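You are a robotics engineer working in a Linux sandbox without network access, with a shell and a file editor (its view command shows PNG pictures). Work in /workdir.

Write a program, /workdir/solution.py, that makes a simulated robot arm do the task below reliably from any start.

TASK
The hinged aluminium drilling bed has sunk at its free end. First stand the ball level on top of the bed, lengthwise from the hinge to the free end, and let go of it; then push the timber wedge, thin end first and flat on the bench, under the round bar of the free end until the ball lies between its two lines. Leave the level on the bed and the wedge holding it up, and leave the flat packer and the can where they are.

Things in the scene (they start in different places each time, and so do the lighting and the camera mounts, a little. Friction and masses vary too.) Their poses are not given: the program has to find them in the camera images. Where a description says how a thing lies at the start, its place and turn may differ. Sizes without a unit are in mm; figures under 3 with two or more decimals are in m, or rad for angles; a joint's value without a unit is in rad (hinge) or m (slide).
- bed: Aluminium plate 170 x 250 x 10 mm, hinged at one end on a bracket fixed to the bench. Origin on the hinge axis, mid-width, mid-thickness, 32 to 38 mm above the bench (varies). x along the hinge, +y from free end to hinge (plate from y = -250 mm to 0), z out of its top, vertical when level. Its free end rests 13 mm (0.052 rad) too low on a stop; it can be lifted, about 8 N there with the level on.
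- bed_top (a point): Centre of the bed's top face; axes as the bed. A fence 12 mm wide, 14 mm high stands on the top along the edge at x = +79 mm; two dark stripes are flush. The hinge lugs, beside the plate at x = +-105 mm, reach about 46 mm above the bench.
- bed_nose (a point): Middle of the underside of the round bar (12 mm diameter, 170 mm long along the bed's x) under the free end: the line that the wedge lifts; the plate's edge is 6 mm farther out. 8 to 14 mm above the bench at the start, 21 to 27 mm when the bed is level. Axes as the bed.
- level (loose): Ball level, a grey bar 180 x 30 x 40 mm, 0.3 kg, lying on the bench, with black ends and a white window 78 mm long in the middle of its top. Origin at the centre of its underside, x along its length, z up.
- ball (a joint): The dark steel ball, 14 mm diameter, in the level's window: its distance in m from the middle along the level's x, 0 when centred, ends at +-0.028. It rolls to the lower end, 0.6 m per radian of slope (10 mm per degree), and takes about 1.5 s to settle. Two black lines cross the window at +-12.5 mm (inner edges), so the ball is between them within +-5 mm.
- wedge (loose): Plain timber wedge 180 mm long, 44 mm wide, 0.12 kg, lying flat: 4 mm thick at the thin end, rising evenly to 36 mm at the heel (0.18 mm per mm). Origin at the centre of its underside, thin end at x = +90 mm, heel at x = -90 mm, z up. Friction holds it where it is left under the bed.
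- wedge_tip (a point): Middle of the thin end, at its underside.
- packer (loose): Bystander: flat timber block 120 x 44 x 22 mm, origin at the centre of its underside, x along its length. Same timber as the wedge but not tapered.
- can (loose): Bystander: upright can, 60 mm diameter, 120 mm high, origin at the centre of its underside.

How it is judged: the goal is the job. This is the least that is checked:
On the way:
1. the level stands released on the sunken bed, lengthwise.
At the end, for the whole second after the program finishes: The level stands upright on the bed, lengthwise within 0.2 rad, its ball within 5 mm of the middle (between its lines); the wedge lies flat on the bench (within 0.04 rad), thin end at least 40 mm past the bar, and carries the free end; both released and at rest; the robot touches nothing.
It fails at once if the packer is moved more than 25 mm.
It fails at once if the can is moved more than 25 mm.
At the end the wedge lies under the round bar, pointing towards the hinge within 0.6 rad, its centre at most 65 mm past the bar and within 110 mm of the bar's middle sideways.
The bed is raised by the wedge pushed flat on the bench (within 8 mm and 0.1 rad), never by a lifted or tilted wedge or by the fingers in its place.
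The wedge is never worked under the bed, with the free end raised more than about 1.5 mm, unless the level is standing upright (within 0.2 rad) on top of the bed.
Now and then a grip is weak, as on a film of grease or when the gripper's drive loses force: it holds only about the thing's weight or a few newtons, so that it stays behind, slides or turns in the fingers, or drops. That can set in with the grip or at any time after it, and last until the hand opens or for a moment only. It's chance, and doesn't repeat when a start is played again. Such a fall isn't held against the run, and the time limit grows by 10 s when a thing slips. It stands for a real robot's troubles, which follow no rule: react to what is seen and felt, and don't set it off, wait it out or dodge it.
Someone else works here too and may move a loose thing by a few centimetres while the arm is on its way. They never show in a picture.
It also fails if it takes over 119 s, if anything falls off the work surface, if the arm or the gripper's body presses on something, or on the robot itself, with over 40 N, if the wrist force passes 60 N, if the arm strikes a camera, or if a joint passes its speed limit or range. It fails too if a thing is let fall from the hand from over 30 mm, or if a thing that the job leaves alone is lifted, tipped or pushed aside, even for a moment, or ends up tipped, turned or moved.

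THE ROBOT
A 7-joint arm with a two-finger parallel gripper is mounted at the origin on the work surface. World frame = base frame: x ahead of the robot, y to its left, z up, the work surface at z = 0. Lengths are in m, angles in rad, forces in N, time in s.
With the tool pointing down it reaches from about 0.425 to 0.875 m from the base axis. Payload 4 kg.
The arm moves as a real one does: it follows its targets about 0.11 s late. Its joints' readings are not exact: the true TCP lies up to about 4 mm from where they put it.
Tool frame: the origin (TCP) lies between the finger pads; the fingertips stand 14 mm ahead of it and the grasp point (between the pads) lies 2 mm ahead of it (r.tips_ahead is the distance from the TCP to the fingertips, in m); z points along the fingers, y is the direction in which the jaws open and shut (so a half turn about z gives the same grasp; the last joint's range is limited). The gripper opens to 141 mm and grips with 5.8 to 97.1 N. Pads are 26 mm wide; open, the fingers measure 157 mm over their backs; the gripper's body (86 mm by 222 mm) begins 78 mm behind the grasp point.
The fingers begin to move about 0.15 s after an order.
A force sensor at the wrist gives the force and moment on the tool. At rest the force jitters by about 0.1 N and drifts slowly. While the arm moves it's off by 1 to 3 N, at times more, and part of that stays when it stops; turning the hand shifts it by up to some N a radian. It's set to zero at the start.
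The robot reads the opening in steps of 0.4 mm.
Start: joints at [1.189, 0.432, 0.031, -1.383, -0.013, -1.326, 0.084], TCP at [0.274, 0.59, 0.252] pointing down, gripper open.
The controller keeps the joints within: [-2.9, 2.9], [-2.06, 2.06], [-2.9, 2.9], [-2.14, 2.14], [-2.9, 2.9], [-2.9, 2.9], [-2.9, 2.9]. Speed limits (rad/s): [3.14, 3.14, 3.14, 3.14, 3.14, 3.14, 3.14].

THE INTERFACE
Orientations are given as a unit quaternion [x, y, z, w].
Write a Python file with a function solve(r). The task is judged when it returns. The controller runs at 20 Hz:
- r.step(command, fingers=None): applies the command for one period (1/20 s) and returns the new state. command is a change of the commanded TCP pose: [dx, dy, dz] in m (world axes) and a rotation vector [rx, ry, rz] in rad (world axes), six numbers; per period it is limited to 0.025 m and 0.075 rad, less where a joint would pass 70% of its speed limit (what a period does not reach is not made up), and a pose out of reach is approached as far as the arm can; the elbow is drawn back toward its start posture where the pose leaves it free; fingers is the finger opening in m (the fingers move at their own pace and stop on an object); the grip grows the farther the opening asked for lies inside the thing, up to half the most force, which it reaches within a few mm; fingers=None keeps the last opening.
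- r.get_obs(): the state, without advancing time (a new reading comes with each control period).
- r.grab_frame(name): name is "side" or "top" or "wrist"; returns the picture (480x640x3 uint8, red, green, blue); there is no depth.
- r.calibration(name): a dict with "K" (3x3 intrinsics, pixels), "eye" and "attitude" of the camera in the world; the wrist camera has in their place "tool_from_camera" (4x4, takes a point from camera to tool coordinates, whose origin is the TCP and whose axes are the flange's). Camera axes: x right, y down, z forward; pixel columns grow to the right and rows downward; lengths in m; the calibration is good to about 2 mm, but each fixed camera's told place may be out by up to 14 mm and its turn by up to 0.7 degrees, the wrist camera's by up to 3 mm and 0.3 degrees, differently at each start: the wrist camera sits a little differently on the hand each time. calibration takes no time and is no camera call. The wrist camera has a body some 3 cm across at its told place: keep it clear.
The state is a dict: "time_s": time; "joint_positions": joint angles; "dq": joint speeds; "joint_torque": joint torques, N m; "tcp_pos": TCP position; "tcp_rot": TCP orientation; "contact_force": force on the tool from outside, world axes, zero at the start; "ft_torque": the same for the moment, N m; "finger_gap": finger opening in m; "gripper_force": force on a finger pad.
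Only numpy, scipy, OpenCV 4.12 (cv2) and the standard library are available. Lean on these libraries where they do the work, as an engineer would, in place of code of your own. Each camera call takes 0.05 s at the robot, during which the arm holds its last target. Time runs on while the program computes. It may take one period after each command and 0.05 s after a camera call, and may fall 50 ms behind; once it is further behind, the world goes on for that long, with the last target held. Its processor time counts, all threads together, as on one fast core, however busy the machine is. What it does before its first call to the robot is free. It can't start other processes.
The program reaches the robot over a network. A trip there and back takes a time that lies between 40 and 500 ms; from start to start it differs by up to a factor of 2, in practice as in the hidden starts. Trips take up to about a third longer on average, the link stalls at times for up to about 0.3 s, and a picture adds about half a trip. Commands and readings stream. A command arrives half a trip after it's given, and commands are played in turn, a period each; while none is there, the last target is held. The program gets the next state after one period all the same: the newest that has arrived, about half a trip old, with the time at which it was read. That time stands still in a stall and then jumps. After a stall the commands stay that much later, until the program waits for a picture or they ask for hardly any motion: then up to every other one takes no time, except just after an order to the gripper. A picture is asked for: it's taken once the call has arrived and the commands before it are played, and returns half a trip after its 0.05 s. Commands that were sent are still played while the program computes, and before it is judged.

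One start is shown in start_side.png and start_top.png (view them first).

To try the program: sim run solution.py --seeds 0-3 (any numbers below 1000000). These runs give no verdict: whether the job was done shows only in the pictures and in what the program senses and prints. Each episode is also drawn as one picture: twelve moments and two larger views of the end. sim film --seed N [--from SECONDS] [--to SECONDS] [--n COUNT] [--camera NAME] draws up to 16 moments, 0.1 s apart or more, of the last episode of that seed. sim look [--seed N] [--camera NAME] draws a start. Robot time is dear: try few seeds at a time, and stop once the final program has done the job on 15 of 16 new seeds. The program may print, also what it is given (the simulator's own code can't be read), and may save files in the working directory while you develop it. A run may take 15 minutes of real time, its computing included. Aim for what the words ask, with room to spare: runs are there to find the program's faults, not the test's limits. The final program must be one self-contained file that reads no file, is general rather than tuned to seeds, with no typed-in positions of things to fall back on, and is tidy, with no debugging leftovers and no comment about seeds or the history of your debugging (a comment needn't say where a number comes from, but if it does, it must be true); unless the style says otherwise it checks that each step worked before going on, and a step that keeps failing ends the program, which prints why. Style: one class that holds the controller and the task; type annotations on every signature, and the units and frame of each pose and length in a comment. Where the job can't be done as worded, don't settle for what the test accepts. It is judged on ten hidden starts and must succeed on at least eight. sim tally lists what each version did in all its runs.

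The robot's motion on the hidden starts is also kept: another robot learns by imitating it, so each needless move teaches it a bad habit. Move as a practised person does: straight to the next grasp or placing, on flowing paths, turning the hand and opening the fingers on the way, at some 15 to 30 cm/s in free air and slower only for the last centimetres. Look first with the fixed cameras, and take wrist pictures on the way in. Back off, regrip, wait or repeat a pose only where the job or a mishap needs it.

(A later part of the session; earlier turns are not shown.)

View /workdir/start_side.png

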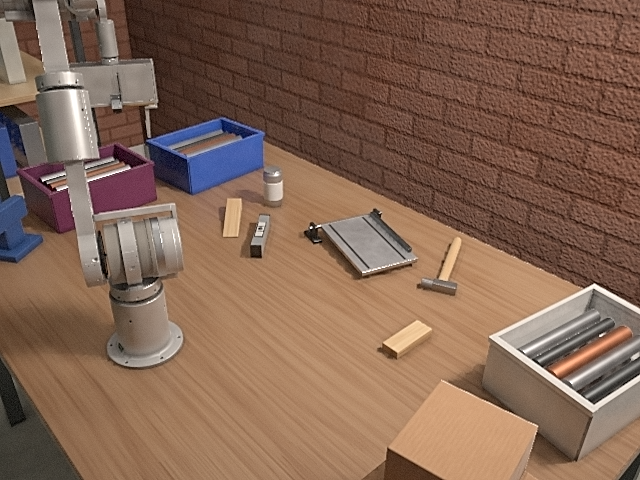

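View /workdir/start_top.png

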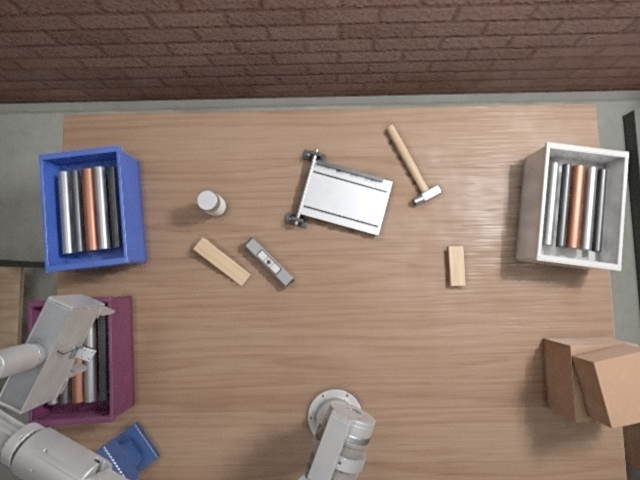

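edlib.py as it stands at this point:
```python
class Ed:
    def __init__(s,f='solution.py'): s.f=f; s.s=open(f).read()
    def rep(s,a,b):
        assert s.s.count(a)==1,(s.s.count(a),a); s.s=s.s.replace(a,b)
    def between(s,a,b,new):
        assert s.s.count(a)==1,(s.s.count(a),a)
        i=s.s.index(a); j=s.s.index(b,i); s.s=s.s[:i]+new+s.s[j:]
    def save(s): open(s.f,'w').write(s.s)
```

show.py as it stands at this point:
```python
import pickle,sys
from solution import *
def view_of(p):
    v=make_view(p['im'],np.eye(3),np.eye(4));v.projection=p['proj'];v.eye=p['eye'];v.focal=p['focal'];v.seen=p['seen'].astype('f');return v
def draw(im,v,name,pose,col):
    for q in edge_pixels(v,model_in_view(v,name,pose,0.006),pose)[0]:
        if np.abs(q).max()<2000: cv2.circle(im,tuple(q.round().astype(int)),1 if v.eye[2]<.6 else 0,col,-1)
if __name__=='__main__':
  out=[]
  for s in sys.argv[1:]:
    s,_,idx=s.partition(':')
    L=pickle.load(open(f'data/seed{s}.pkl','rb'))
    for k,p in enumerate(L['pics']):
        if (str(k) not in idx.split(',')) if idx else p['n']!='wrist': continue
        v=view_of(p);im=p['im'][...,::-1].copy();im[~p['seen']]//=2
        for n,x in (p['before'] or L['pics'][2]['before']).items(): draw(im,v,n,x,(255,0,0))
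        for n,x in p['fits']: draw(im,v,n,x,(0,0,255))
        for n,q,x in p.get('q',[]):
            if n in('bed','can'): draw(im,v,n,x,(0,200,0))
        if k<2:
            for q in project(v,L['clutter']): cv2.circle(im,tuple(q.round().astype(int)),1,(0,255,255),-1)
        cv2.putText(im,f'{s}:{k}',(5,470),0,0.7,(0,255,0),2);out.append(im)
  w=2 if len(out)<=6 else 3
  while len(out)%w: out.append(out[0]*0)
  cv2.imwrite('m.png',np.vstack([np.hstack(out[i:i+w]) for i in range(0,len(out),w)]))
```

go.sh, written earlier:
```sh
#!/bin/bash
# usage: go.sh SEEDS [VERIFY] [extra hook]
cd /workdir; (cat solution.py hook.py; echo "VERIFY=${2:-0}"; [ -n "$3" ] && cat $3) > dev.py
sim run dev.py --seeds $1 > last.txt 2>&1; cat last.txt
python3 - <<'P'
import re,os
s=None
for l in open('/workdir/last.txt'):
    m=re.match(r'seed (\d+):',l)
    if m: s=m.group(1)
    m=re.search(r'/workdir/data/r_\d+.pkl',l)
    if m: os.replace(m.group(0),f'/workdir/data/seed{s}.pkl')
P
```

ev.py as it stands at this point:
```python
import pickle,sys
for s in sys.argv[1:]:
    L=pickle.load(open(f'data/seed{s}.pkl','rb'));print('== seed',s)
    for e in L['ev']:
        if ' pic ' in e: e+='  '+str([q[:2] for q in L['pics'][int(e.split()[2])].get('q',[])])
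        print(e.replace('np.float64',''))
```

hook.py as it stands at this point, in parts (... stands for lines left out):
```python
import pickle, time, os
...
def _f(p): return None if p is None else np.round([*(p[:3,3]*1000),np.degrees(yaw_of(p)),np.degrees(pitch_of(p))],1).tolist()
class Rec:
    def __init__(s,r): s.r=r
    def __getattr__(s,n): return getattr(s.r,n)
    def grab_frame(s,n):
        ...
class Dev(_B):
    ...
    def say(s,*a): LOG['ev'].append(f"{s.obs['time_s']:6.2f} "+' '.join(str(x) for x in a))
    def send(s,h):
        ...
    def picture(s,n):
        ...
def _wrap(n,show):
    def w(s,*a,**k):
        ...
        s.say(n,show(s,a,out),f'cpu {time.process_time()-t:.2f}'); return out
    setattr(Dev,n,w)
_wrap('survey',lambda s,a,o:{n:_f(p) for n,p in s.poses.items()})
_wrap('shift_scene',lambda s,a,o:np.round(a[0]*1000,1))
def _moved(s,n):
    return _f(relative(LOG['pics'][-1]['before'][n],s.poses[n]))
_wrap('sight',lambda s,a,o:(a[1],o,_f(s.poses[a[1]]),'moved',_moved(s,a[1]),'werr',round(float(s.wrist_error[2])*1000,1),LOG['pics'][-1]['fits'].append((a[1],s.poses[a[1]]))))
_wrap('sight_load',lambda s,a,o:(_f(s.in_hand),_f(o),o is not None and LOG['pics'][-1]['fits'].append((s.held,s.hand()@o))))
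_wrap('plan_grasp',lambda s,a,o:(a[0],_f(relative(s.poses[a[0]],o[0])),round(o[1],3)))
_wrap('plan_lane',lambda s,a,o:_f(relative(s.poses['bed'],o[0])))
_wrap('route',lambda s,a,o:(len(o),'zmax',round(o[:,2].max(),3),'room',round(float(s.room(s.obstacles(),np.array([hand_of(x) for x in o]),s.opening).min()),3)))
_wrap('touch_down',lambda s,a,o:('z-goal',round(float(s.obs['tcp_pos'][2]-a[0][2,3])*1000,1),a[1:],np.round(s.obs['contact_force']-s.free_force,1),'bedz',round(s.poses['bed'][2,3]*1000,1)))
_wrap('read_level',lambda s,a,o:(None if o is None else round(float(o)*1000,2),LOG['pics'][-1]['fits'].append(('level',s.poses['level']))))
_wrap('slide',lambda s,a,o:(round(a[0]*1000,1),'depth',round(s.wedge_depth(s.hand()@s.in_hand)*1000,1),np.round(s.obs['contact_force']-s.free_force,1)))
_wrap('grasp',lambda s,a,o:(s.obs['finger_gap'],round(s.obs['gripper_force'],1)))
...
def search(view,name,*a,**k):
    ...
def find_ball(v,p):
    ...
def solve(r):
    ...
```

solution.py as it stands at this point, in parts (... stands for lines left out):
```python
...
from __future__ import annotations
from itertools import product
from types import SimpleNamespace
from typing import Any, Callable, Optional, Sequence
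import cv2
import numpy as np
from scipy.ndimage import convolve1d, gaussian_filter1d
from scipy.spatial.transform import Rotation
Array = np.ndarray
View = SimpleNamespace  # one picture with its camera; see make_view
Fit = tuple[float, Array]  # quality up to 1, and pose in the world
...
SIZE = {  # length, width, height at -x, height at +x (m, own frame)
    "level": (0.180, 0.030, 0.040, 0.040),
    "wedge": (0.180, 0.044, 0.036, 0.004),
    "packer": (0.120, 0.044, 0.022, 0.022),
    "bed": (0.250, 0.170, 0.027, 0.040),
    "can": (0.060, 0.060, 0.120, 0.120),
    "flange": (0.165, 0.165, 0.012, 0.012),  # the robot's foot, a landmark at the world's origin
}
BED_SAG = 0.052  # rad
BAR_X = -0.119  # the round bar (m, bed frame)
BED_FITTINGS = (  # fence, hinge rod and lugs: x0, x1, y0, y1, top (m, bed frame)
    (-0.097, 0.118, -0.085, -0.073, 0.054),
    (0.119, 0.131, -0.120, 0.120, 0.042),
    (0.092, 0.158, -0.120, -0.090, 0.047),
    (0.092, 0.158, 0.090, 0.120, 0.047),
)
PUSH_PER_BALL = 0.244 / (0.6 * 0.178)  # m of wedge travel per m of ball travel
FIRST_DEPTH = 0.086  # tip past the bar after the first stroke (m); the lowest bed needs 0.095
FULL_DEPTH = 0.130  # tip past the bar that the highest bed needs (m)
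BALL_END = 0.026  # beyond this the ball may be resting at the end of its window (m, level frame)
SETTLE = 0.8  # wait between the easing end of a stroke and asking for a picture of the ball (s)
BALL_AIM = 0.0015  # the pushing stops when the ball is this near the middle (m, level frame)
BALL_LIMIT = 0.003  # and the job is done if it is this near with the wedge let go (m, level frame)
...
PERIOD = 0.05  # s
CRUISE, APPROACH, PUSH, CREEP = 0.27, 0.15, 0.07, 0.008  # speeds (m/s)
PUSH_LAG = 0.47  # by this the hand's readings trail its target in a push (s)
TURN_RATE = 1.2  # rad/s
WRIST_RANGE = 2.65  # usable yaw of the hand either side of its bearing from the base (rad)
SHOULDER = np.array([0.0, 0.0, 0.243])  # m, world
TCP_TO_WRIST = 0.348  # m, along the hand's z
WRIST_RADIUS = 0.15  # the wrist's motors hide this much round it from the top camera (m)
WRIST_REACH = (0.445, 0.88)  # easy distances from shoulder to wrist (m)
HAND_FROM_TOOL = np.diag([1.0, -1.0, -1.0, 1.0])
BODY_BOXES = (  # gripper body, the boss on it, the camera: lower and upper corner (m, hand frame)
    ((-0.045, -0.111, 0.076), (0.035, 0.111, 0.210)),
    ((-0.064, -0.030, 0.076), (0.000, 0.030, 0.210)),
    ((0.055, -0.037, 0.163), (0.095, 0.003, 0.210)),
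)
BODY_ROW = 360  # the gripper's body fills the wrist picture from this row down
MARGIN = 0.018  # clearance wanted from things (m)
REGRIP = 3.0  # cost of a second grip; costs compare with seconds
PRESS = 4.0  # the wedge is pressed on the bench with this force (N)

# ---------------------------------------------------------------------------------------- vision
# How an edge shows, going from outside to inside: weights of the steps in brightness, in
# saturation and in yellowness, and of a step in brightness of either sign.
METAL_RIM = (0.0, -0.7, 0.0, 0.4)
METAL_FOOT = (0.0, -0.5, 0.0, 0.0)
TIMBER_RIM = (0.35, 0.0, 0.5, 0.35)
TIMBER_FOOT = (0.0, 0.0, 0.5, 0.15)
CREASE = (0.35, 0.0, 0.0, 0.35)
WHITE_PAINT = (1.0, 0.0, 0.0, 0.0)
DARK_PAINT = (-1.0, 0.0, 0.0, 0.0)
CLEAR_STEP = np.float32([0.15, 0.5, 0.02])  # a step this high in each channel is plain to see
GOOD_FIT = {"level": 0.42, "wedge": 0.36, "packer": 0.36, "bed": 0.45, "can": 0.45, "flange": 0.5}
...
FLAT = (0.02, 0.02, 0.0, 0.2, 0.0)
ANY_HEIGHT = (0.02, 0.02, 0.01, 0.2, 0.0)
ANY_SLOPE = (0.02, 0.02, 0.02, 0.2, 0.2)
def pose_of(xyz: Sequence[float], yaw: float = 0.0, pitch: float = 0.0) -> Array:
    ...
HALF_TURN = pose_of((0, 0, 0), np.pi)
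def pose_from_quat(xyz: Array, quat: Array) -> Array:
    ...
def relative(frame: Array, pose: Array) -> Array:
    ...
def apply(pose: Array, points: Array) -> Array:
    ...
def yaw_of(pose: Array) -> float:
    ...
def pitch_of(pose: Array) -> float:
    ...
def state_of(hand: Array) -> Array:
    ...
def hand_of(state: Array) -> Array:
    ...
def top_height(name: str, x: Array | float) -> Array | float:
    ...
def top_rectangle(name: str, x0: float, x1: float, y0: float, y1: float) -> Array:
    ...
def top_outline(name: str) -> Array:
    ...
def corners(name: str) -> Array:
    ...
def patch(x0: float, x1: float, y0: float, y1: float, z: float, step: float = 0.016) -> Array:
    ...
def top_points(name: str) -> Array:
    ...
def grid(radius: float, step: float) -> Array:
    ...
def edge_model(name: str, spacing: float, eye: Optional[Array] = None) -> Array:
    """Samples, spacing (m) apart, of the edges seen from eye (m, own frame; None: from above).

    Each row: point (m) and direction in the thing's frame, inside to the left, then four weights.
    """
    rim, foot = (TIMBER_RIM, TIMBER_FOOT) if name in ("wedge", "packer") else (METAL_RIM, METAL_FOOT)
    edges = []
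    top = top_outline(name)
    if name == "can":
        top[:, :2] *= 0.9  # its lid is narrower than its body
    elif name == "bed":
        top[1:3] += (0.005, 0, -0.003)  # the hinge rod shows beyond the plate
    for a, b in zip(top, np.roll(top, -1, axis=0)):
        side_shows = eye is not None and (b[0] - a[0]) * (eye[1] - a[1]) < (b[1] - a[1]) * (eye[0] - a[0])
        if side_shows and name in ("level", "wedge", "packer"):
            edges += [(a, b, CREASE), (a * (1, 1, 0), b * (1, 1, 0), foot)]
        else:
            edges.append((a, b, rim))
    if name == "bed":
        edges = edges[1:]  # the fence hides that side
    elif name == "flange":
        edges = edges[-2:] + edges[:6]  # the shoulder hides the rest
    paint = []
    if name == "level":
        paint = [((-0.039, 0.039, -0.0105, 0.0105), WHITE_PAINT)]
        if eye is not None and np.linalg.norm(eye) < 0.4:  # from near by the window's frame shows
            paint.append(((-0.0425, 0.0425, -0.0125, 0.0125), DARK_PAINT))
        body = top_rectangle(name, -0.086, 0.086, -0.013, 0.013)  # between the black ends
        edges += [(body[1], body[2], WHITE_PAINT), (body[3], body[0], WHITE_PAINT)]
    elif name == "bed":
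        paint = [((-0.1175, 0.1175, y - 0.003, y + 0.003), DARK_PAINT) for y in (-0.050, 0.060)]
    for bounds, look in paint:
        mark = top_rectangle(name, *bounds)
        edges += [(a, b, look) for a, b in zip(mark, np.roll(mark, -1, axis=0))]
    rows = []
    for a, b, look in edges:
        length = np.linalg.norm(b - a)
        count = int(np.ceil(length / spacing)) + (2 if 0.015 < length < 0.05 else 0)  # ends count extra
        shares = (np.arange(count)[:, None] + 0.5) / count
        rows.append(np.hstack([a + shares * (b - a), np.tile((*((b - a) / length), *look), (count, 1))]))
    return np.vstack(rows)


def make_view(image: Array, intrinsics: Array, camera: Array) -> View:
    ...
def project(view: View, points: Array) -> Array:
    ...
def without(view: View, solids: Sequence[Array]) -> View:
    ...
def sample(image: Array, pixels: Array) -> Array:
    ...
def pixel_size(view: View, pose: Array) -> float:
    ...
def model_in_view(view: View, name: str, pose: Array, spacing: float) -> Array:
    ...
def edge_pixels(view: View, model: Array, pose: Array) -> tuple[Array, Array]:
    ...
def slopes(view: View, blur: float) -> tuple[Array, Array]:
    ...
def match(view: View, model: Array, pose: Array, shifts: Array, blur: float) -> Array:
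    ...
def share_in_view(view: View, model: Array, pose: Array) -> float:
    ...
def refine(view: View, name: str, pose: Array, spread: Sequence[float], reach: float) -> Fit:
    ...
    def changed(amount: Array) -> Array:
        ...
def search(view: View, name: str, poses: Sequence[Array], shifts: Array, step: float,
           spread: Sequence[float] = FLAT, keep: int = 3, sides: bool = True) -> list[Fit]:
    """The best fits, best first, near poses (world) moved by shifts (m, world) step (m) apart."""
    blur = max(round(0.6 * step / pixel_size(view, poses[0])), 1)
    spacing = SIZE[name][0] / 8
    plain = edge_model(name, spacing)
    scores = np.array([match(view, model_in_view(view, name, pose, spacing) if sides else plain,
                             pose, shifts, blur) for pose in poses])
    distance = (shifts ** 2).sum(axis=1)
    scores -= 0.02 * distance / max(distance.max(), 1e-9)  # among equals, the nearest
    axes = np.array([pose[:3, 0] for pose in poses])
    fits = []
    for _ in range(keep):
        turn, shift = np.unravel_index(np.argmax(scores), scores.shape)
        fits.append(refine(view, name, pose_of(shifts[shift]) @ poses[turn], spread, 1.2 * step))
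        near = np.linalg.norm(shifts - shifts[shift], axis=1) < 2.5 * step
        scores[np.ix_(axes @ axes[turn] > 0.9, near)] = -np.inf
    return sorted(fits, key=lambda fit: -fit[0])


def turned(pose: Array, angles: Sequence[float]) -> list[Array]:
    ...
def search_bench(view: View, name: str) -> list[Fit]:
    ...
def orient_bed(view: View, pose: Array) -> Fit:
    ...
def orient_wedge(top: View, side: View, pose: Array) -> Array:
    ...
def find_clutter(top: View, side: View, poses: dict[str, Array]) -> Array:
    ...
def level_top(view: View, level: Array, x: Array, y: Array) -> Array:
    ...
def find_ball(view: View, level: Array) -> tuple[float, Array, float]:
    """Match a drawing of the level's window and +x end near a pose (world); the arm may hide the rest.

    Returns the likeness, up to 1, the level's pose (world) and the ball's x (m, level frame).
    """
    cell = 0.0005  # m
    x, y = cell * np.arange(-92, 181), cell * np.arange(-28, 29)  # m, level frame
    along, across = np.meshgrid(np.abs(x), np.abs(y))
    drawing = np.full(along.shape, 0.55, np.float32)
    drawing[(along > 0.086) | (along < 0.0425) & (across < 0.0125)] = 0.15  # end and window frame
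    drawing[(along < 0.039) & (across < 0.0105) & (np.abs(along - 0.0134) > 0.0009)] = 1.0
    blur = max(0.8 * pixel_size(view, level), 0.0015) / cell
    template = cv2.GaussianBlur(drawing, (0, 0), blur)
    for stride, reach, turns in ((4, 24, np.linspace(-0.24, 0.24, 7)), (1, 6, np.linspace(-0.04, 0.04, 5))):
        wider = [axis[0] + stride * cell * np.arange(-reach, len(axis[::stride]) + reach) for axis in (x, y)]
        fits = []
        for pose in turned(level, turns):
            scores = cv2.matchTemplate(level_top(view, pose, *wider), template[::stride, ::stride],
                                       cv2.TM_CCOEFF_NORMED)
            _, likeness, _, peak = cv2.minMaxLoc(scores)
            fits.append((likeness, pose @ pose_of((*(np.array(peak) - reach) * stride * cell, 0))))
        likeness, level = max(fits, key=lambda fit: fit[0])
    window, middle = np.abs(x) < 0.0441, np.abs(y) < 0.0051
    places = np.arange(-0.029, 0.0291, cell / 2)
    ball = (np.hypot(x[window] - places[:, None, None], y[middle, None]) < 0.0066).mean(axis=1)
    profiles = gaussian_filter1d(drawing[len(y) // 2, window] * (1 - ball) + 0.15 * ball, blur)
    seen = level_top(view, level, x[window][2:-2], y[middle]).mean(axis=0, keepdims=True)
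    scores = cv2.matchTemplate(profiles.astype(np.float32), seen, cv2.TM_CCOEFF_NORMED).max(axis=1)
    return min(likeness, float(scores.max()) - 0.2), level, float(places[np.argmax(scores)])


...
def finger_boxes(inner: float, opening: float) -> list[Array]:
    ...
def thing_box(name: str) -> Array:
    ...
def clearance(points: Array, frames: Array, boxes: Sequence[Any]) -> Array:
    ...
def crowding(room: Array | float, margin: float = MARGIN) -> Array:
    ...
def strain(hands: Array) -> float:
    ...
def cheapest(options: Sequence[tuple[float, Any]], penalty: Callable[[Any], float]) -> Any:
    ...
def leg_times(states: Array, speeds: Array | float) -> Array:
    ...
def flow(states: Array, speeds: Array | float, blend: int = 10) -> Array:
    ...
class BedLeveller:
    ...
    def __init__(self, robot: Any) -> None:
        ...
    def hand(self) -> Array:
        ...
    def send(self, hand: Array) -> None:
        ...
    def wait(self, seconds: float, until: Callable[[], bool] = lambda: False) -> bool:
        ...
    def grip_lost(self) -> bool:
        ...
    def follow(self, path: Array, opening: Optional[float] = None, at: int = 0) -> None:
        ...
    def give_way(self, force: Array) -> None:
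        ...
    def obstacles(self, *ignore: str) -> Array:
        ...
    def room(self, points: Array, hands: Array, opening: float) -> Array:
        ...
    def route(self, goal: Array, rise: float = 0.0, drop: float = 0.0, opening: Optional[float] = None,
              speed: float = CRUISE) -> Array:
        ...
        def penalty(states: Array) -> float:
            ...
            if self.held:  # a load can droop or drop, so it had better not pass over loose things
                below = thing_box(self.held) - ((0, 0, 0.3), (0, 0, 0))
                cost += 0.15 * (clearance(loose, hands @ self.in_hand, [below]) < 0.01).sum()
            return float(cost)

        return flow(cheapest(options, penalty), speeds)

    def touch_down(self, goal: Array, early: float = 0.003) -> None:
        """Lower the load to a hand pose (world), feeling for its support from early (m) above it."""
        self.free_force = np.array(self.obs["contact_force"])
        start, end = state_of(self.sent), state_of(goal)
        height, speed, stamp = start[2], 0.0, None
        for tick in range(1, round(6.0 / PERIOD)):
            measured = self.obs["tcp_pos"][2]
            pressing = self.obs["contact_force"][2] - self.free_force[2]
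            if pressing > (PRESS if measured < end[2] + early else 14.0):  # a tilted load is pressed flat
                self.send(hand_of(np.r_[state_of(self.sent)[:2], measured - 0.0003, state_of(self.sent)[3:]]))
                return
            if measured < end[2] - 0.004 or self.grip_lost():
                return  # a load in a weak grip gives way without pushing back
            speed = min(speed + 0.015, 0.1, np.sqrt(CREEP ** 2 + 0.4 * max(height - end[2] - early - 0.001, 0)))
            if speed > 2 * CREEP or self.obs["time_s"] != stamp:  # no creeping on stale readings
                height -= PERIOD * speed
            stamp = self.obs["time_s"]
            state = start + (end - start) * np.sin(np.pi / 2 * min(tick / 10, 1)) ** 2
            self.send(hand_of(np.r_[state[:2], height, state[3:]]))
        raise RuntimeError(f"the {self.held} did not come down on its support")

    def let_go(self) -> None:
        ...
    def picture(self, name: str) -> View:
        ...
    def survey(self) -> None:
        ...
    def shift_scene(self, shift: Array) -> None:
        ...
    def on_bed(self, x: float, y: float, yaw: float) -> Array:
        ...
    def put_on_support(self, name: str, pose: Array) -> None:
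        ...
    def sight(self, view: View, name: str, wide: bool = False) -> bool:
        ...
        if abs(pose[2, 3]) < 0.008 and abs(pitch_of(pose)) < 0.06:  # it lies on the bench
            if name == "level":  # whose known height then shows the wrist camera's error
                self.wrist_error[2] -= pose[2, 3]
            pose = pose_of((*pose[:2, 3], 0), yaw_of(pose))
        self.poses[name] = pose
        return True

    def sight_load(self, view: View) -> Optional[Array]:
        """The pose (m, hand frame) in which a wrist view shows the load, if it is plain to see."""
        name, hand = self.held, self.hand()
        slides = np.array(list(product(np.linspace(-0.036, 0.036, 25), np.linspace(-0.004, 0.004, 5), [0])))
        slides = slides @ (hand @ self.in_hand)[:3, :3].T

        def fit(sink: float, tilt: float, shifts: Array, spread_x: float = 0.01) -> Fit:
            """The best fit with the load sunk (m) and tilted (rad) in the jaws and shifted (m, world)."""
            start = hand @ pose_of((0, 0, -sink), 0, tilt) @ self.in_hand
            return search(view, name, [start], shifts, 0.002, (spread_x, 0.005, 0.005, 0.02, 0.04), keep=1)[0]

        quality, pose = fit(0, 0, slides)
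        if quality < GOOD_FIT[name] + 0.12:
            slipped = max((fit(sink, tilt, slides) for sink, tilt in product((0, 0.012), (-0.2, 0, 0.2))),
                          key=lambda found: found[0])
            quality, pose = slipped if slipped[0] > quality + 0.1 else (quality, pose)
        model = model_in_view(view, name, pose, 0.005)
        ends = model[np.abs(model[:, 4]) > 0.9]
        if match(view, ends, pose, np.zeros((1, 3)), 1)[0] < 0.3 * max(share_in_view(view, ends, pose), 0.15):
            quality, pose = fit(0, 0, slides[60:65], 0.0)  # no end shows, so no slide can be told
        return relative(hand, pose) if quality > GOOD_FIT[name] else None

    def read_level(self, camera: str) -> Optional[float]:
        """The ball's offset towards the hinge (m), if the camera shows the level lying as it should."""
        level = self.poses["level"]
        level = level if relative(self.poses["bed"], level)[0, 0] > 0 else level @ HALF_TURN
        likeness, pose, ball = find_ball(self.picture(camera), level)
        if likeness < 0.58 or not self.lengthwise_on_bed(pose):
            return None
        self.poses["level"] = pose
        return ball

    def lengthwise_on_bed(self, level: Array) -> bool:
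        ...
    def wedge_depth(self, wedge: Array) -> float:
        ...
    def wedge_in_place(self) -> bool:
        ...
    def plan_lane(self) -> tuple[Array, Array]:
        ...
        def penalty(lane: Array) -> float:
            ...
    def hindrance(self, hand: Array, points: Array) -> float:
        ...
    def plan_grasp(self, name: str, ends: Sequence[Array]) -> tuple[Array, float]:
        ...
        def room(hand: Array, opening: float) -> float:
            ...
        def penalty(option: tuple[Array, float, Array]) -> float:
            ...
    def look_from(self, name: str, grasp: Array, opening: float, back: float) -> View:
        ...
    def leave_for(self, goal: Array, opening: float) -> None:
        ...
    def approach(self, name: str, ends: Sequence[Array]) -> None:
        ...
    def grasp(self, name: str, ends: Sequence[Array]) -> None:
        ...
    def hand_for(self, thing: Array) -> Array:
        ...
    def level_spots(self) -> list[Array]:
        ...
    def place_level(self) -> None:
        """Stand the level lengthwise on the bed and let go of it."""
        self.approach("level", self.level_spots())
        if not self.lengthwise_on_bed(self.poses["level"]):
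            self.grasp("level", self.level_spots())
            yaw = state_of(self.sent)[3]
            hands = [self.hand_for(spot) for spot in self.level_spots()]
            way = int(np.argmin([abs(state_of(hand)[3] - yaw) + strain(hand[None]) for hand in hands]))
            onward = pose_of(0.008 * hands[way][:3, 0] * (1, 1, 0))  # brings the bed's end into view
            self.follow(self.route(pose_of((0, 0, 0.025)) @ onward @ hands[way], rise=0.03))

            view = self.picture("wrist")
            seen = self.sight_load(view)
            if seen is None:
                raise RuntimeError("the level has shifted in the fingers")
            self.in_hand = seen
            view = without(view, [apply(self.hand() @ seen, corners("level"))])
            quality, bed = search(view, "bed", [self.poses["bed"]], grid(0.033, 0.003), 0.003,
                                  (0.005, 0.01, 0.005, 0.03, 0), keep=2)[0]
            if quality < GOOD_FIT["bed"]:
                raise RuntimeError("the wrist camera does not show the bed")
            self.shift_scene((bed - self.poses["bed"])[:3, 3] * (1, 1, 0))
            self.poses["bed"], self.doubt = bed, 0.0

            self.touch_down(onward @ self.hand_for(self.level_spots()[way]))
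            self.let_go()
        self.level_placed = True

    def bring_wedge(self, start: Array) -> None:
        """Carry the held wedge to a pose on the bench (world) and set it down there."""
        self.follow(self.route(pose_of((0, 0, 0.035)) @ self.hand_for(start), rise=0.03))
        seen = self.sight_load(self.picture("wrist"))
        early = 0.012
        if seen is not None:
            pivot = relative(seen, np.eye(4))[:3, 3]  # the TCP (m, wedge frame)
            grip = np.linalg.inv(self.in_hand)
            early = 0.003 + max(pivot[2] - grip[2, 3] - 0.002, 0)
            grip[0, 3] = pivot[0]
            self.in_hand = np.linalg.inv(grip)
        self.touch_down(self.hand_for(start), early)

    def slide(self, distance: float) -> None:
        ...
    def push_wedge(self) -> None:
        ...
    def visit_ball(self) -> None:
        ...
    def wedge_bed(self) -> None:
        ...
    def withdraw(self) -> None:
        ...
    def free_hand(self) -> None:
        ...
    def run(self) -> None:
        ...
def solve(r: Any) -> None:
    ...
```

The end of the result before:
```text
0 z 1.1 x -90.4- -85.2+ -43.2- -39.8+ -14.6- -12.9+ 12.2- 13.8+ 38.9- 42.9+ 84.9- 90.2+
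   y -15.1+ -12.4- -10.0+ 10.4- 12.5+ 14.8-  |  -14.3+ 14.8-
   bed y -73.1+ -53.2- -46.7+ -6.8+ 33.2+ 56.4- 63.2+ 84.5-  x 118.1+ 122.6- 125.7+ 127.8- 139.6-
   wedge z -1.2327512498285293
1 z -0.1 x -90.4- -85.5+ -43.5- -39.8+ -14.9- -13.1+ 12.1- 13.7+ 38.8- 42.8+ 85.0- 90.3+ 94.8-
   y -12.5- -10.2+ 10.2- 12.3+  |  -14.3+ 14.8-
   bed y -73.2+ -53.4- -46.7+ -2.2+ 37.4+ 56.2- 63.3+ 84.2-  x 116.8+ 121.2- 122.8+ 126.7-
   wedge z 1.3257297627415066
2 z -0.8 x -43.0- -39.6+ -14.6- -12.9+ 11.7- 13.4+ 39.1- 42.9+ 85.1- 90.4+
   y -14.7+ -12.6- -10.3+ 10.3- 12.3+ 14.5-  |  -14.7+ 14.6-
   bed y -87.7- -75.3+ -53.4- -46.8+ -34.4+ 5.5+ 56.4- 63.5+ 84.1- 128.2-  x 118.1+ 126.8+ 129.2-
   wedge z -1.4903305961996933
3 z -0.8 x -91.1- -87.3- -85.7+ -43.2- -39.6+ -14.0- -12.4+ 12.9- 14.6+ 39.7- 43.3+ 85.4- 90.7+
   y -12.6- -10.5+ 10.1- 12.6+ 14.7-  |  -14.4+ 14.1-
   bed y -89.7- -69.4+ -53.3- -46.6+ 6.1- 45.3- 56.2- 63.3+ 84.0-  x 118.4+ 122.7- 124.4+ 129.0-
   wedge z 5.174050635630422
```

```bash
cd /workdir; python3 - <<'E'
from edlib import *
e=Ed()
e.rep("(-0.039, 0.039, -0.0105, 0.0105)","(-0.039, 0.039, -0.0102, 0.0102)")
e.rep("(-0.0425, 0.0425, -0.0125, 0.0125)","(-0.043, 0.043, -0.0125, 0.0125)")
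e.rep("-0.086, 0.086, -0.013, 0.013","-0.085, 0.085, -0.013, 0.013")
e.rep("y - 0.003, y + 0.003","y - 0.0034, y + 0.0034")
e.rep("(along > 0.086) | (along < 0.0425)","(along > 0.085) | (along < 0.043)")
e.rep("(across < 0.0105) & (np.abs(along - 0.0134) > 0.0009)","(across < 0.0102) & (np.abs(along - 0.0132) > 0.0009)")
e.rep("spacing = SIZE[name][0] / 8","spacing = min(SIZE[name][0] / 8, 4 * step)")
e.rep("(spread_x, 0.005, 0.005, 0.02, 0.04), keep=1)[0]","(spread_x, 0.005, 0.005, 0.02, 0.04))[0]")
e.rep("quality, pose = fit(0, 0, slides)\n","quality, pose = fit(0, 0, slides)\n")
e.save()
E
cat > t8.py <<'E'
import pickle,numpy as np,types,sys,time
from solution import *
from show import view_of
np.set_printoptions(precision=1,suppress=True,linewidth=200)
f=lambda p:None if p is None else np.r_[p[:3,3]*1000,np.degrees([yaw_of(p),pitch_of(p)])]
import solution
_s=search
def sr(*a,**k):
    o=_s(*a,**k);print('   q',[round(x[0],2) for x in o],end='');return o
solution.search=sr
for s in sys.argv[1:]:
    L=pickle.load(open(f'data/seed{s}.pkl','rb'))
    for k,p in enumerate(L['pics']):
        if p['n']=='wrist' and p['held']:
          for d in (np.eye(4),pose_of((.02,0,0)),pose_of((-.01,0,.008),0,.2)):
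            me=types.SimpleNamespace(held=p['held'],in_hand=d@p['in_hand'],hand=lambda:p['hand']);t=time.time()
            print('\n',s,k,p['held'],f(me.in_hand),f(BedLeveller.sight_load(me,view_of(p))),round(time.time()-t,2))
E
python3 t8.py 0 1 2 3
```

```text
   q [0.53, 0.36, 0.3]   q [0.53, 0.34, 0.27]   q [0.53, 0.36, 0.3]   q [0.52, 0.28, 0.28]   q [0.53, 0.32, 0.31]   q [0.43, 0.33, 0.24]   q [0.51, 0.26, 0.24]
 0 3 level [ -1.7   0.  -26.5   0.   -0.1] [ -0.8  -0.4 -25.1   0.2  -0.3] 0.31
   q [0.53, 0.36, 0.3]   q [0.52, 0.31, 0.29]   q [0.53, 0.36, 0.3]   q [0.52, 0.34, 0.2]   q [0.49, 0.33, 0.31]   q [0.55, 0.37, 0.23]   q [0.46, 0.26, 0.21]
 0 3 level [ 18.3   0.  -26.5   0.   -0.1] [ -0.8  -0.4 -25.1   0.3  -0.3] 0.33
   q [0.51, 0.29, 0.28]   q [0.54, 0.37, 0.28]   q [0.51, 0.29, 0.28]   q [0.54, 0.45, 0.31]   q [0.54, 0.33, 0.28]   q [0.53, 0.36, 0.27]   q [0.45, 0.38, 0.22]
 0 3 level [-17.    0.  -17.6   0.   11.4] [ -6.1  -0.9 -14.5   0.5   9.2] 0.31
   q [0.65, 0.6, 0.53]   q [0.67, 0.09, 0.09]
 0 6 wedge [ 70.2   0.  -22.3   0.   -0.1] [ 70.2   0.  -20.5   0.4  -0. ] 0.11
   q [0.6, 0.56, 0.55]
 0 6 wedge [ 90.2   0.  -22.3   0.   -0.1] [ 72.7   0.  -21.1   0.4   0.1] 0.06
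   q [0.45, 0.43, 0.39]   q [0.67, 0.66, 0.6]   q [0.45, 0.43, 0.39]   q [0.38, 0.37, 0.36]   q [0.65, 0.65, 0.6]   q [0.41, 0.36, 0.34]   q [0.35, 0.32, 0.32]   q [0.43, 0.14, 0.14]
 0 6 wedge [ 54.3   0.  -27.8   0.   11.4] [ 55.2  -0.2 -23.3   0.1  11.3] 0.18
   q [0.57, 0.41, 0.3]
 1 3 level [ -0.2   0.  -26.5   0.   -0.1] [  0.5   2.5 -24.7   0.1  -0.5] 0.07
   q [0.57, 0.41, 0.23]
 1 3 level [ 19.8   0.  -26.5   0.   -0.1] [  0.4   2.4 -24.7   0.1  -0.4] 0.06
   q [0.56, 0.38, 0.31]
 1 3 level [-15.5   0.  -18.    0.   11.4] [ -4.9   2.  -14.1   0.5   9. ] 0.06
   q [0.57, 0.54, 0.54]   q [0.57, 0.12, 0.12]
 1 6 wedge [ 72.    0.  -21.8   0.   -0.1] [ 72.    2.6 -20.4   0.   -0. ] 0.07
   q [0.57, 0.57, 0.56]   q [0.56, 0.04, 0.04]
 1 6 wedge [ 92.    0.  -21.8   0.   -0.1] [ 92.    2.6 -23.7   0.   -0. ] 0.07
   q [0.4, 0.39, 0.38]   q [0.67, 0.66, 0.59]   q [0.4, 0.39, 0.38]   q [0.34, 0.33, 0.32]   q [0.63, 0.63, 0.55]   q [0.35, 0.33, 0.3]   q [0.3, 0.29, 0.24]   q [0.44, 0.11, 0.09]
 1 6 wedge [ 56.2   0.  -27.7   0.   11.4] [ 57.5   2.5 -21.4  -0.1  11. ] 0.16
   q [0.6, 0.23, 0.21]
 2 3 level [-16.9   0.  -26.4   0.   -0.1] [-18.1   0.3 -27.5   0.1   0.4] 0.06
   q [0.61, 0.24, 0.18]
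 2 3 level [  3.1   0.  -26.4   0.   -0.1] [-18.1   0.3 -27.5   0.    0.5] 0.06
   q [0.57, 0.22, 0.19]
 2 3 level [-31.8   0.  -14.5   0.   11.3] [-23.8   0.3 -16.2   0.2  11.2] 0.06
   q [0.79, 0.77, 0.65]   q [0.79, 0.01, 0.01]
 2 6 wedge [ 69.6   0.  -21.1   0.   -0.2] [ 69.6   0.4 -20.    0.5  -0.2] 0.07
   q [0.77, 0.66, 0.66]
 2 6 wedge [ 89.6   0.  -21.1   0.   -0.2] [ 72.1   0.4 -20.4   0.5  -0.2] 0.06
   q [0.57, 0.56, 0.47]   q [0.56, 0.45, 0.45]
 2 6 wedge [ 54.    0.  -26.5   0.   11.3] [ 55.3   0.3 -19.9   0.3  10.7] 0.07
   q [0.56, 0.37, 0.17]
 3 3 level [ -1.5   0.  -26.5 180.    0.1] [   0.3    0.3  -23.1 -180.     0.6] 0.07
   q [0.57, 0.36, 0.19]
 3 3 level [ 18.5   0.  -26.5 180.    0.1] [   0.4    0.2  -23.2 -180.     0.7] 0.08
   q [0.55, 0.28, 0.28]
 3 3 level [-16.7   0.  -17.7 180.  -11.4] [ -10.3    1.3  -23.  -179.7  -12.9] 0.08
   q [0.74, 0.57, 0.41]
 3 6 wedge [  4.    0.  -21.6   0.  -17.3] [  6.    0.4 -16.3   0.1 -18.5] 0.07
   q [0.73, 0.56, 0.4]
 3 6 wedge [ 24.    0.  -21.6   0.  -17.3] [  6.5   0.5 -17.6   0.  -19.3] 0.07
   q [0.63, 0.46, 0.37]
 3 6 wedge [-10.4   0.  -14.    0.   -5.8] [ 2.2  0.5 -8.9 -0.1 -6.7] 0.07
```

```bash
cd /workdir; python3 - <<'E'
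from edlib import *
e=Ed()
e.rep("-0.085, 0.085, -0.013, 0.013","-0.0855, 0.0855, -0.013, 0.013")
e.between("    def sight_load(","    def read_level(",'''    def sight_load(self, view: View) -> float:
        """Update the load's place in the hand from a wrist view.

        Returns how much earlier (m) than that place implies it may meet its support.
        """
        name, hand = self.held, self.hand()
        load = hand @ self.in_hand
        slides = np.array(list(product(np.linspace(-0.036, 0.036, 25), np.linspace(-0.004, 0.004, 5), [0])))
        quality, pose = search(view, name, [load], slides @ load[:3, :3].T, 0.002, (0.01, 0.005, 0.005, 0.02, 0))[0]
        model = model_in_view(view, name, pose, 0.005)
        ends = model[np.abs(model[:, 4]) > 0.9]
        if match(view, ends, pose, np.zeros((1, 3)), 1)[0] < 0.3 * max(share_in_view(view, ends, pose), 0.15):
            quality, pose = refine(view, name, load, (0, 0.005, 0.005, 0.02, 0), 0.004)  # no end shows
        slide, _, lift = relative(load, pose)[:3, 3]
        if quality < GOOD_FIT[name] or abs(lift) > 0.006:
            return HOVER[name]  # it has sunk or turned in the jaws
        # The level is placed by what this camera sees of it and the bed, the wedge at the height it came from.
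        self.in_hand = self.in_hand @ pose_of((slide, 0, lift if name == "level" else 0))
        return 0.0025 if name == "level" else 0.002 + max(-lift - 0.001, 0)

''')
e.rep("PRESS = 4.0","HOVER = {\"level\": 0.025, \"wedge\": 0.032}  # a load is checked this far above its place (m)\nPRESS = 4.0")
e.rep("pose_of((0, 0, 0.025)) @ onward",'pose_of((0, 0, HOVER["level"])) @ onward')
e.between("            seen = self.sight_load(view)\n","            quality, bed =",'''            early = self.sight_load(view)
            view = without(view, [apply(self.hand() @ self.in_hand, corners("level"))])
''')
e.rep("self.touch_down(onward @ self.hand_for(self.level_spots()[way]))","self.touch_down(onward @ self.hand_for(self.level_spots()[way]), early)")
e.between("        self.follow(self.route(pose_of((0, 0, 0.035))","        self.touch_down(self.hand_for(start), early)",'''        self.follow(self.route(pose_of((0, 0, HOVER["wedge"])) @ self.hand_for(start), rise=0.03))
        early = self.sight_load(self.picture("wrist"))
''')
e.rep("early: float = 0.003","early: float")
e.rep("PRESS if measured < end[2] + early else 14.0","PRESS if measured < end[2] + 0.003 else 14.0")
e.save()
h=Ed('hook.py');h.between("_wrap('sight_load'","_wrap('plan_grasp'","_wrap('sight_load',lambda s,a,o:(_f(LOG['pics'][-1]['in_hand']),_f(s.in_hand),o,LOG['pics'][-1]['fits'].append((s.held,s.hand()@s.in_hand))))\n");h.save()
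E
cat > ev.py <<'E'
import pickle,sys,re
for s in sys.argv[1:]:
    L=pickle.load(open(f'data/seed{s}.pkl','rb'));print('== seed',s)
    for e in L['ev']:
        if ' pic ' in e: e=e.split(' err')[0]+' '+' '.join(f'{q[0]} {q[1]}' for q in L['pics'][int(e.split()[2])].get('q',[]))
        e=re.sub(r' cpu 0\.[01]\d','',e.replace('np.float64','').replace(', None','').replace('array',''))
        if 'let_go' in e or e.endswith('top '): continue
        print(re.sub(r'(\.\d{4})\d+',r'\1',e).replace('-0.0,','0,').replace("'",''))
E
./go.sh 3,5,14,25 1 || true; python3 ev.py 3 5 14 25
```

```text
seed 3: ran (36.26 s, 2.17 s of it while the program computed)
  peaks (forces smoothed over 0.04 s; joint_speed as a share of its limit): {'wrist_N': 17.48, 'joint_speed': 0.59}; upsets: ['level was moved 25 mm at 2.6 s']
  printed:
    Done after 33.2 s: the ball lies between its lines.
    wrist check of ball, mm: 0.0
    /workdir/data/r_717598.pkl
seed 5: ran (39.51 s, 1.59 s of it while the program computed)
  peaks (forces smoothed over 0.04 s; joint_speed as a share of its limit): {'wrist_N': 21.06, 'joint_speed': 0.45}
  printed:
    Done after 35.9 s: the ball lies between its lines.
    wrist check of ball, mm: -1.5
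    /workdir/data/r_462407.pkl
seed 14: ran (42.94 s, 1.68 s of it while the program computed)
  peaks (forces smoothed over 0.04 s; joint_speed as a share of its limit): {'wrist_N': 25.1, 'joint_speed': 0.29}
  printed:
    7.7 s, place_level: the level slipped out of the fingers
    11.7 s, place_level: the level slipped out of the fingers
    Done after 39.6 s: the ball lies between its lines.
    wrist check of ball, mm: None
    /workdir/data/r_573620.pkl
seed 25: ran (40.57 s, 1.72 s of it while the program computed)
  peaks (forces smoothed over 0.04 s; joint_speed as a share of its limit): {'wrist_N': 29.35, 'joint_speed': 0.24}
  printed:
    Done after 37.0 s: the ball lies between its lines.
    wrist check of ball, mm: 0.75
    /workdir/data/r_692174.pkl
seed 3 drawn, picture: /workdir/pics/film_14_3.png
seed 5 drawn, picture: /workdir/pics/film_14_5.png
seed 14 drawn, picture: /workdir/pics/film_14_14.png
seed 25 drawn, picture: /workdir/pics/film_14_25.png
4 run
== seed 3
  0.71 pic 1 side bed 0.87 level 0.8 can 0.74 wedge 0.61 packer 0.7 wedge 0.61 wedge 0.39 wedge 0.7 wedge 0.76 flange 0.82
  0.71 shift_scene [ 0.8 10.3 -0. ]
  0.71 survey {bed: [566.5, 79.7, 0.0, 74.8, -0.0], level: [375.4, 212.7, 0.0, 6.7, -0.0], can: [618.5, 331.8, 0.0, 0, -0.0], wedge: [487.6, 468.7, 0.0, -32.5, -0.0], packer: [456.2, -402.0, 0.0, 167.1, -0.0]} cpu 4.43
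  0.71 plan_grasp (level, [0.0, 0.0, 26.0, 0, -0.0], 0.1)
  0.71 route (41, zmax, (0.252), room, 0.064)
  3.91 pic 2 wrist level 0.83
  3.91 sight (level, True, [359.8, 234.5, 0.0, 6.5, 0.0], moved, [-13.0, 23.4, 0.0, -0.1, -0.0], werr, -0.3) cpu 0.25
  3.91 plan_grasp (level, [0, 0, 26.0, 0, -0.0], 0.1)
  3.91 route (23, zmax, (0.101), room, 0.034)
  5.83 grasp (0.0296, 48.5)
  5.83 route (42, zmax, (0.111), room, 0.025)
  8.32 pic 3 wrist level 0.56 bed 0.85
  8.32 sight_load ([-1.3, 0.0, -26.5, 0.0, -0.1], [-0.5, 0.0, -24.8, 0.0, -0.1], 0.0025)
  8.32 shift_scene [-1.3 -0.4  0. ]
  9.63 touch_down (z-goal, 1.0, (0.0025,), ([-1.7, -0.3,  7.9]), bedz, (2.7))
 10.08 plan_lane [-229.0, 0.0, -2.7, 0, -0.0]
 10.08 plan_grasp (wedge, [0, 0.0, 24.7, 0.0, 25.8], 0.114) cpu 0.42
 10.08 route (48, zmax, (0.111), room, 0.008)
 13.06 pic 4 wrist wedge 0.68 wedge 0.43
 13.06 sight (wedge, True, [486.8, 470.7, 0.0, -32.9, 0.0], moved, [-0.8, 2.3, 0.0, -0.5, -0.0], werr, -0.3)
 13.43 pic 5 top ball 0.78
 13.43 read_level (-29.0) cpu 0.77
 13.43 plan_grasp (wedge, [0.0, 0.0, 24.7, 0, 25.8], 0.114) cpu 0.29
 13.43 route (22, zmax, (0.107), room, 0.01)
 15.52 grasp (0.0435, 48.6) cpu 0.37
 15.52 route (75, zmax, (0.141), room, 0.01) cpu 0.40
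 19.83 pic 6 wrist wedge 0.69
 19.83 sight_load ([8.6, 0.0, -21.9, 0.0, -26.0], [10.6, 0.0, -20.9, 0.0, -26.0], 0.002) cpu 0.51
 21.44 touch_down (z-goal, -1.0, (0.002,), ([-2. ,  0.6,  8.3]), bedz, (2.7))
 21.88 plan_grasp (wedge, [-71.0, 0.0, 22.9, 0.0, -8.6], 0.114)
 21.88 route (20, zmax, (0.022), room, 0.012)
 23.28 grasp (0.0438, 48.5)
 25.98 slide (107.9, depth, 78.5, ([ 1. , -4.6, -1. ]))
 27.15 pic 7 top ball 0.78
 27.15 read_level (-18.25) cpu 0.32
 28.46 slide (41.7, depth, 116.9, ([-0.5, -4.8,  2.8]))
 29.58 pic 8 top ball 0.72
 29.58 read_level (-2.25)
 30.00 slide (5.1, depth, 118.0, ([-0.6, -5.7,  3.1]))
 31.19 pic 9 top ball 0.78
 31.19 read_level (-1.0) cpu 0.72
 33.19 pic 10 top ball 0.78
 33.19 read_level (-0.75) cpu 0.38
 33.19 VERIFY
 33.19 route (21, zmax, (0.184), room, 0.043)
 34.77 pic 11 wrist ball 0.72
 34.77 read_level (0.0) cpu 0.52
== seed 5
  0.90 pic 1 side bed 0.84 level 0.79 can 0.73 wedge 0.75 packer 0.69 wedge 0.75 wedge 0.71 wedge 0.66 wedge 0.47 flange 0.83
  0.90 shift_scene [-2.7 -4.9 -0. ]
  0.90 survey {bed: [605.1, 166.8, 0.0, 67.4, -0.0], level: [469.1, 23.5, 0.0, 151.8, -0.0], can: [635.1, 396.7, 0.0, 0.2, -0.0], wedge: [458.1, -379.8, 0.0, 50.0, -0.0], packer: [451.3, 395.7, 0.0, 178.2, -0.0]} cpu 4.84
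  0.90 plan_grasp (level, [0.0, 0, 26.0, 0.0, -0.0], 0.064)
  0.90 route (59, zmax, (0.252), room, 0.059)
  4.91 pic 2 wrist level 0.88
  4.91 sight (level, True, [472.3, 33.1, 0.0, 152.3, 0.0], moved, [1.7, -9.9, 0.0, 0.5, -0.0], werr, 2.2) cpu 0.32
  4.91 shift_scene [3.1 9.5 0. ]
  4.91 plan_grasp (level, [0, 0.0, 26.0, 0.0, -0.0], 0.064)
  4.91 route (24, zmax, (0.101), room, 0.017)
  6.69 grasp (0.0296, 48.6)
  6.69 route (41, zmax, (0.085), room, 0.025)
  9.23 pic 3 wrist level 0.55 bed 0.85
  9.23 sight_load ([2.0, 0.0, -26.6, 0.0, -0.1], [2.0, 0.0, -25.3, 0.0, -0.1], 0.0025)
  9.23 shift_scene [-0.2 -1.6  0. ]
 10.48 touch_down (z-goal, 0.4, (0.0025,), ([-1.9, -1.7, 11.6]), bedz, (1.2))
 11.16 plan_lane [-229.0, 0.0, -1.2, 0, -0.0]
 11.16 plan_grasp (wedge, [-71.0, 0.0, 23.8, 0, -17.2], 0.114)
 11.16 route (63, zmax, (0.109), room, 0.011) cpu 0.27
 14.93 pic 4 wrist wedge 0.72 wedge 0.5
 14.93 sight (wedge, True, [470.9, -374.8, 0.0, 50.3, 0.0], moved, [4.1, -9.4, 0.0, 0.3, -0.0], werr, 2.2)
 15.24 pic 5 top ball 0.76
 15.24 read_level (-28.25) cpu 1.54
 15.24 plan_grasp (wedge, [-71.0, 0.0, 23.8, 180.0, 17.2], 0.114) cpu 0.35
 15.24 route (72, zmax, (0.121), room, 0.007) cpu 0.23
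 20.09 grasp (0.0438, 48.5) cpu 0.68
 20.09 route (38, zmax, (0.055), room, 0.007) cpu 0.22
 22.43 pic 6 wrist wedge 0.32
 22.43 sight_load ([-62.6, 0.0, -43.9, 180.0, 17.3], [-62.6, 0.0, -43.9, 180.0, 17.3], 0.032)
 27.08 touch_down (z-goal, -0.3, (0.032,), ([-0. , -1.1,  9.1]), bedz, (1.2))
 29.98 slide (106.9, depth, 79.3, ([-2.6, -6.1, -0.4]))
 31.16 pic 7 top ball 0.79
 31.16 read_level (-16.75) cpu 1.13
 32.50 slide (38.3, depth, 117.6, ([-3. , -7.2,  2.3]))
 33.73 pic 8 top ball 0.74
 33.73 read_level (-0.75)
 35.90 pic 9 top ball 0.75
 35.90 read_level (-1.0)
 35.90 VERIFY
 35.90 route (30, zmax, (0.188), room, 0.041)
 38.02 pic 10 wrist ball 0.6
 38.02 read_level (-1.5)
== seed 14
  0.88 pic 1 side bed 0.87 level 0.82 can 0.75 wedge 0.76 packer 0.73 wedge 0.76 wedge 0.68 wedge 0.65 wedge 0.33 flange 0.81
  0.88 shift_scene [-1.7 -7.2 -0. ]
  0.88 survey {bed: [572.2, -38.1, 0.0, 81.5, -0.0], level: [482.3, 293.0, 0.0, 101.4, -0.0], can: [565.3, 329.9, 0.0, 0, -0.0], wedge: [405.1, 332.2, 0.0, 97.3, -0.0], packer: [451.7, -368.5, 0.0, 162.0, -0.0]} cpu 3.73
  0.88 plan_grasp (level, [-60.0, 0.0, 26.0, 0, -0.0], 0.05)
  0.88 route (54, zmax, (0.252), room, 0.023)
  4.88 pic 2 wrist level 0.85 can 0.68
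  4.88 sight (level, True, [486.3, 288.2, 0.0, 100.9, 0.0], moved, [-5.5, -2.9, 0.0, -0.6, -0.0], werr, 0.1)
  4.88 shift_scene [ 4.  -4.8  0. ]
  4.88 plan_grasp (level, [-60.0, 0.0, 26.0, 0.0, -0.0], 0.05)
  4.88 route (22, zmax, (0.101), room, 0.01)
  6.65 grasp (0.0296, 48.5) cpu 0.25
  6.65 route (44, zmax, (0.107), room, 0.014)
  7.67 plan_grasp (level, [-60.0, 0, 26.9, 0.0, -8.6], 0.05)
  7.67 route (16, zmax, (0.105), room, 0.045)
  9.01 pic 3 wrist level 0.82 can 0.58
  9.01 sight (level, True, [485.6, 287.8, 0.0, 101.2, 0.0], moved, [-2.4, -0.8, 0.0, 0.2, -0.0], werr, -1.1)
  9.01 plan_grasp (level, [-60.0, 0.0, 26.9, 0, -8.6], 0.05)
  9.01 route (21, zmax, (0.102), room, 0.01)
 10.64 grasp (0.0296, 48.4) cpu 0.29
 10.64 route (44, zmax, (0.108), room, 0.023)
 11.72 plan_grasp (level, [-60.0, 0.0, 26.9, 0.0, -8.6], 0.05)
 11.72 route (16, zmax, (0.106), room, 0.045)
 13.06 pic 4 wrist level 0.83 can 0.68
 13.06 sight (level, True, [485.0, 288.0, 0.0, 101.3, 0.0], moved, [-1.1, -1.3, 0.0, 0, -0.0], werr, -0.5)
 13.06 plan_grasp (level, [-60.0, 0.0, 26.9, 0, -8.6], 0.05)
 13.06 route (21, zmax, (0.102), room, 0.01)
 14.65 grasp (0.0296, 48.4) cpu 0.27
 14.65 route (44, zmax, (0.108), room, 0.023)
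 17.59 pic 5 wrist level 0.64 bed 0.94
 17.59 sight_load ([56.2, 0.0, -36.3, 0.0, 8.5], [56.5, 0.0, -35.1, 0.0, 8.5], 0.0025) cpu 1.19
 17.59 shift_scene [-0.2  9.2  0. ]
 19.05 touch_down (z-goal, 1.3, (0.0025,), ([0.3, 0.5, 6.4]), bedz, (2.0))
 19.62 plan_lane [-229.0, -60.0, -2.0, 0, -0.0]
 19.62 plan_grasp (wedge, [-71.0, 0.0, 22.0, 0.0, -0.0], 0.114)
 19.62 route (48, zmax, (0.13), room, 0.011)
 22.76 pic 6 wrist wedge 0.74 wedge 0.5
 22.76 sight (wedge, True, [409.4, 326.4, 0.0, 96.6, 0.0], moved, [-10.1, 0.9, 0.0, -0.7, -0.0], werr, -0.5)
 23.24 pic 7 top ball 0.74
 23.24 read_level (-28.0)
 23.24 plan_grasp (wedge, [-71.0, 0.0, 22.0, 0.0, -0.0], 0.114)
 23.24 route (22, zmax, (0.097), room, 0.025)
 25.18 grasp (0.0438, 48.6)
 25.18 route (76, zmax, (0.109), room, 0.014) cpu 0.58
 29.70 pic 8 wrist wedge 0.71
 29.70 sight_load ([73.5, 0.0, -21.6, 0.0, -0.2], [73.5, 0.0, -21.6, 0.0, -0.2], 0.002)
 31.14 touch_down (z-goal, -0.1, (0.002,), ([-1.5,  1. , 14.7]), bedz, (2.0))
 33.62 slide (107.6, depth, 82.2, ([-1.5, -6.5,  3.7]))
 35.03 pic 9 top ball 0.78
 35.03 read_level (-10.0)
 36.05 slide (22.8, depth, 104.3, ([-1. , -6.6,  3.3]))
 37.38 pic 10 top ball 0.75
 37.38 read_level (1.25) cpu 0.41
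 39.60 pic 11 top ball 0.76
 39.60 read_level (1.25) cpu 0.21
 39.60 VERIFY
 39.60 route (23, zmax, (0.184), room, 0.045)
 41.40 pic 12 wrist ball 0.3
 41.40 read_level (None) cpu 0.30
== seed 25
  0.74 pic 1 side bed 0.82 level 0.76 can 0.79 wedge 0.59 packer 0.63 wedge 0.62 wedge 0.66 wedge 0.71 wedge 0.83 flange 0.79
  0.74 shift_scene [ 5.7  7.2 -0. ]
  0.74 survey {bed: [495.8, -90.7, 0.0, 70.2, -0.0], level: [464.6, 233.3, 0.0, 87.4, -0.0], can: [573.6, 328.8, 0.0, 0.0, -0.0], wedge: [402.7, 460.4, 0.0, -117.9, -0.0], packer: [405.6, -340.2, 0.0, 169.9, -0.0]} cpu 3.11
  0.74 plan_grasp (level, [0.0, 0, 26.0, 0, -0.0], 0.1)
  0.74 route (45, zmax, (0.252), room, 0.057)
  4.20 pic 2 wrist level 0.88
  4.20 sight (level, True, [468.2, 230.7, 0.0, 86.9, 0.0], moved, [-2.4, -3.7, 0.0, -0.5, -0.0], werr, 1.1)
  4.20 shift_scene [ 3.6 -2.6  0. ]
  4.20 plan_grasp (level, [0.0, 0.0, 26.0, 0, -0.0], 0.1)
  4.20 route (23, zmax, (0.101), room, 0.035)
  6.17 grasp (0.0296, 48.5)
  6.17 route (43, zmax, (0.107), room, 0.023)
  9.03 pic 3 wrist level 0.59 bed 0.87
  9.03 sight_load ([1.8, 0.0, -26.5, 0.0, -0.1], [1.6, 0.0, -24.7, 0.0, -0.1], 0.0025)
  9.03 shift_scene [-1.2 -3.   0. ]
 10.55 touch_down (z-goal, 0.1, (0.0025,), ([-1.8, -0.4,  9.1]), bedz, (0.3))
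 11.05 plan_lane [-230.1, 109.6, -0.3, -24.1, -0.0]
 11.05 plan_grasp (wedge, [-62.0, 0, 22.0, 180.0, -0.0], 0.114) cpu 0.41
 11.05 route (58, zmax, (0.107), room, 0.01)
 14.57 pic 4 wrist wedge 0.72 wedge 0.59
 14.57 sight (wedge, True, [405.3, 462.2, 0.0, -118.7, 0.0], moved, [-6.6, -3.3, 0.0, -0.8, -0.0], werr, 1.1)
 14.99 pic 5 top ball 0.71
 14.99 read_level (-27.75) cpu 0.93
 14.99 plan_grasp (wedge, [-40.0, 0.0, 22.0, 180.0, -0.0], 0.114) cpu 0.39
 14.99 route (22, zmax, (0.097), room, 0.023)
 17.21 grasp (0.0438, 48.6) cpu 0.46
 17.21 route (84, zmax, (0.107), room, 0.017) cpu 0.32
 21.97 pic 6 wrist wedge 0.32
 21.97 sight_load ([-39.5, 0.0, -22.7, 180.0, 0.1], [-39.5, 0.0, -22.7, 180.0, 0.1], 0.032) cpu 1.69
 26.62 touch_down (z-goal, 0.4, (0.032,), ([-0.1,  0.1, 12.9]), bedz, (0.3))
 27.12 plan_grasp (wedge, [-71.0, 0, 22.0, 180.0, 0.0], 0.114)
 27.12 route (15, zmax, (0.023), room, 0.011)
 28.32 grasp (0.0438, 48.6)
 31.30 slide (109.7, depth, 80.6, ([-5. , -4.3,  4.4]))
 32.52 pic 7 top ball 0.78
 32.52 read_level (-10.25) cpu 0.68
 33.61 slide (23.4, depth, 108.1, ([-4.6, -4.1,  4.9]))
 34.87 pic 8 top ball 0.68
 34.87 read_level (0.75)
 36.98 pic 9 top ball 0.68
 36.98 read_level (0.75) cpu 0.22
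 36.98 VERIFY
 36.98 route (30, zmax, (0.187), room, 0.042)
 39.15 pic 10 wrist ball 0.68
 39.15 read_level (0.75)
```

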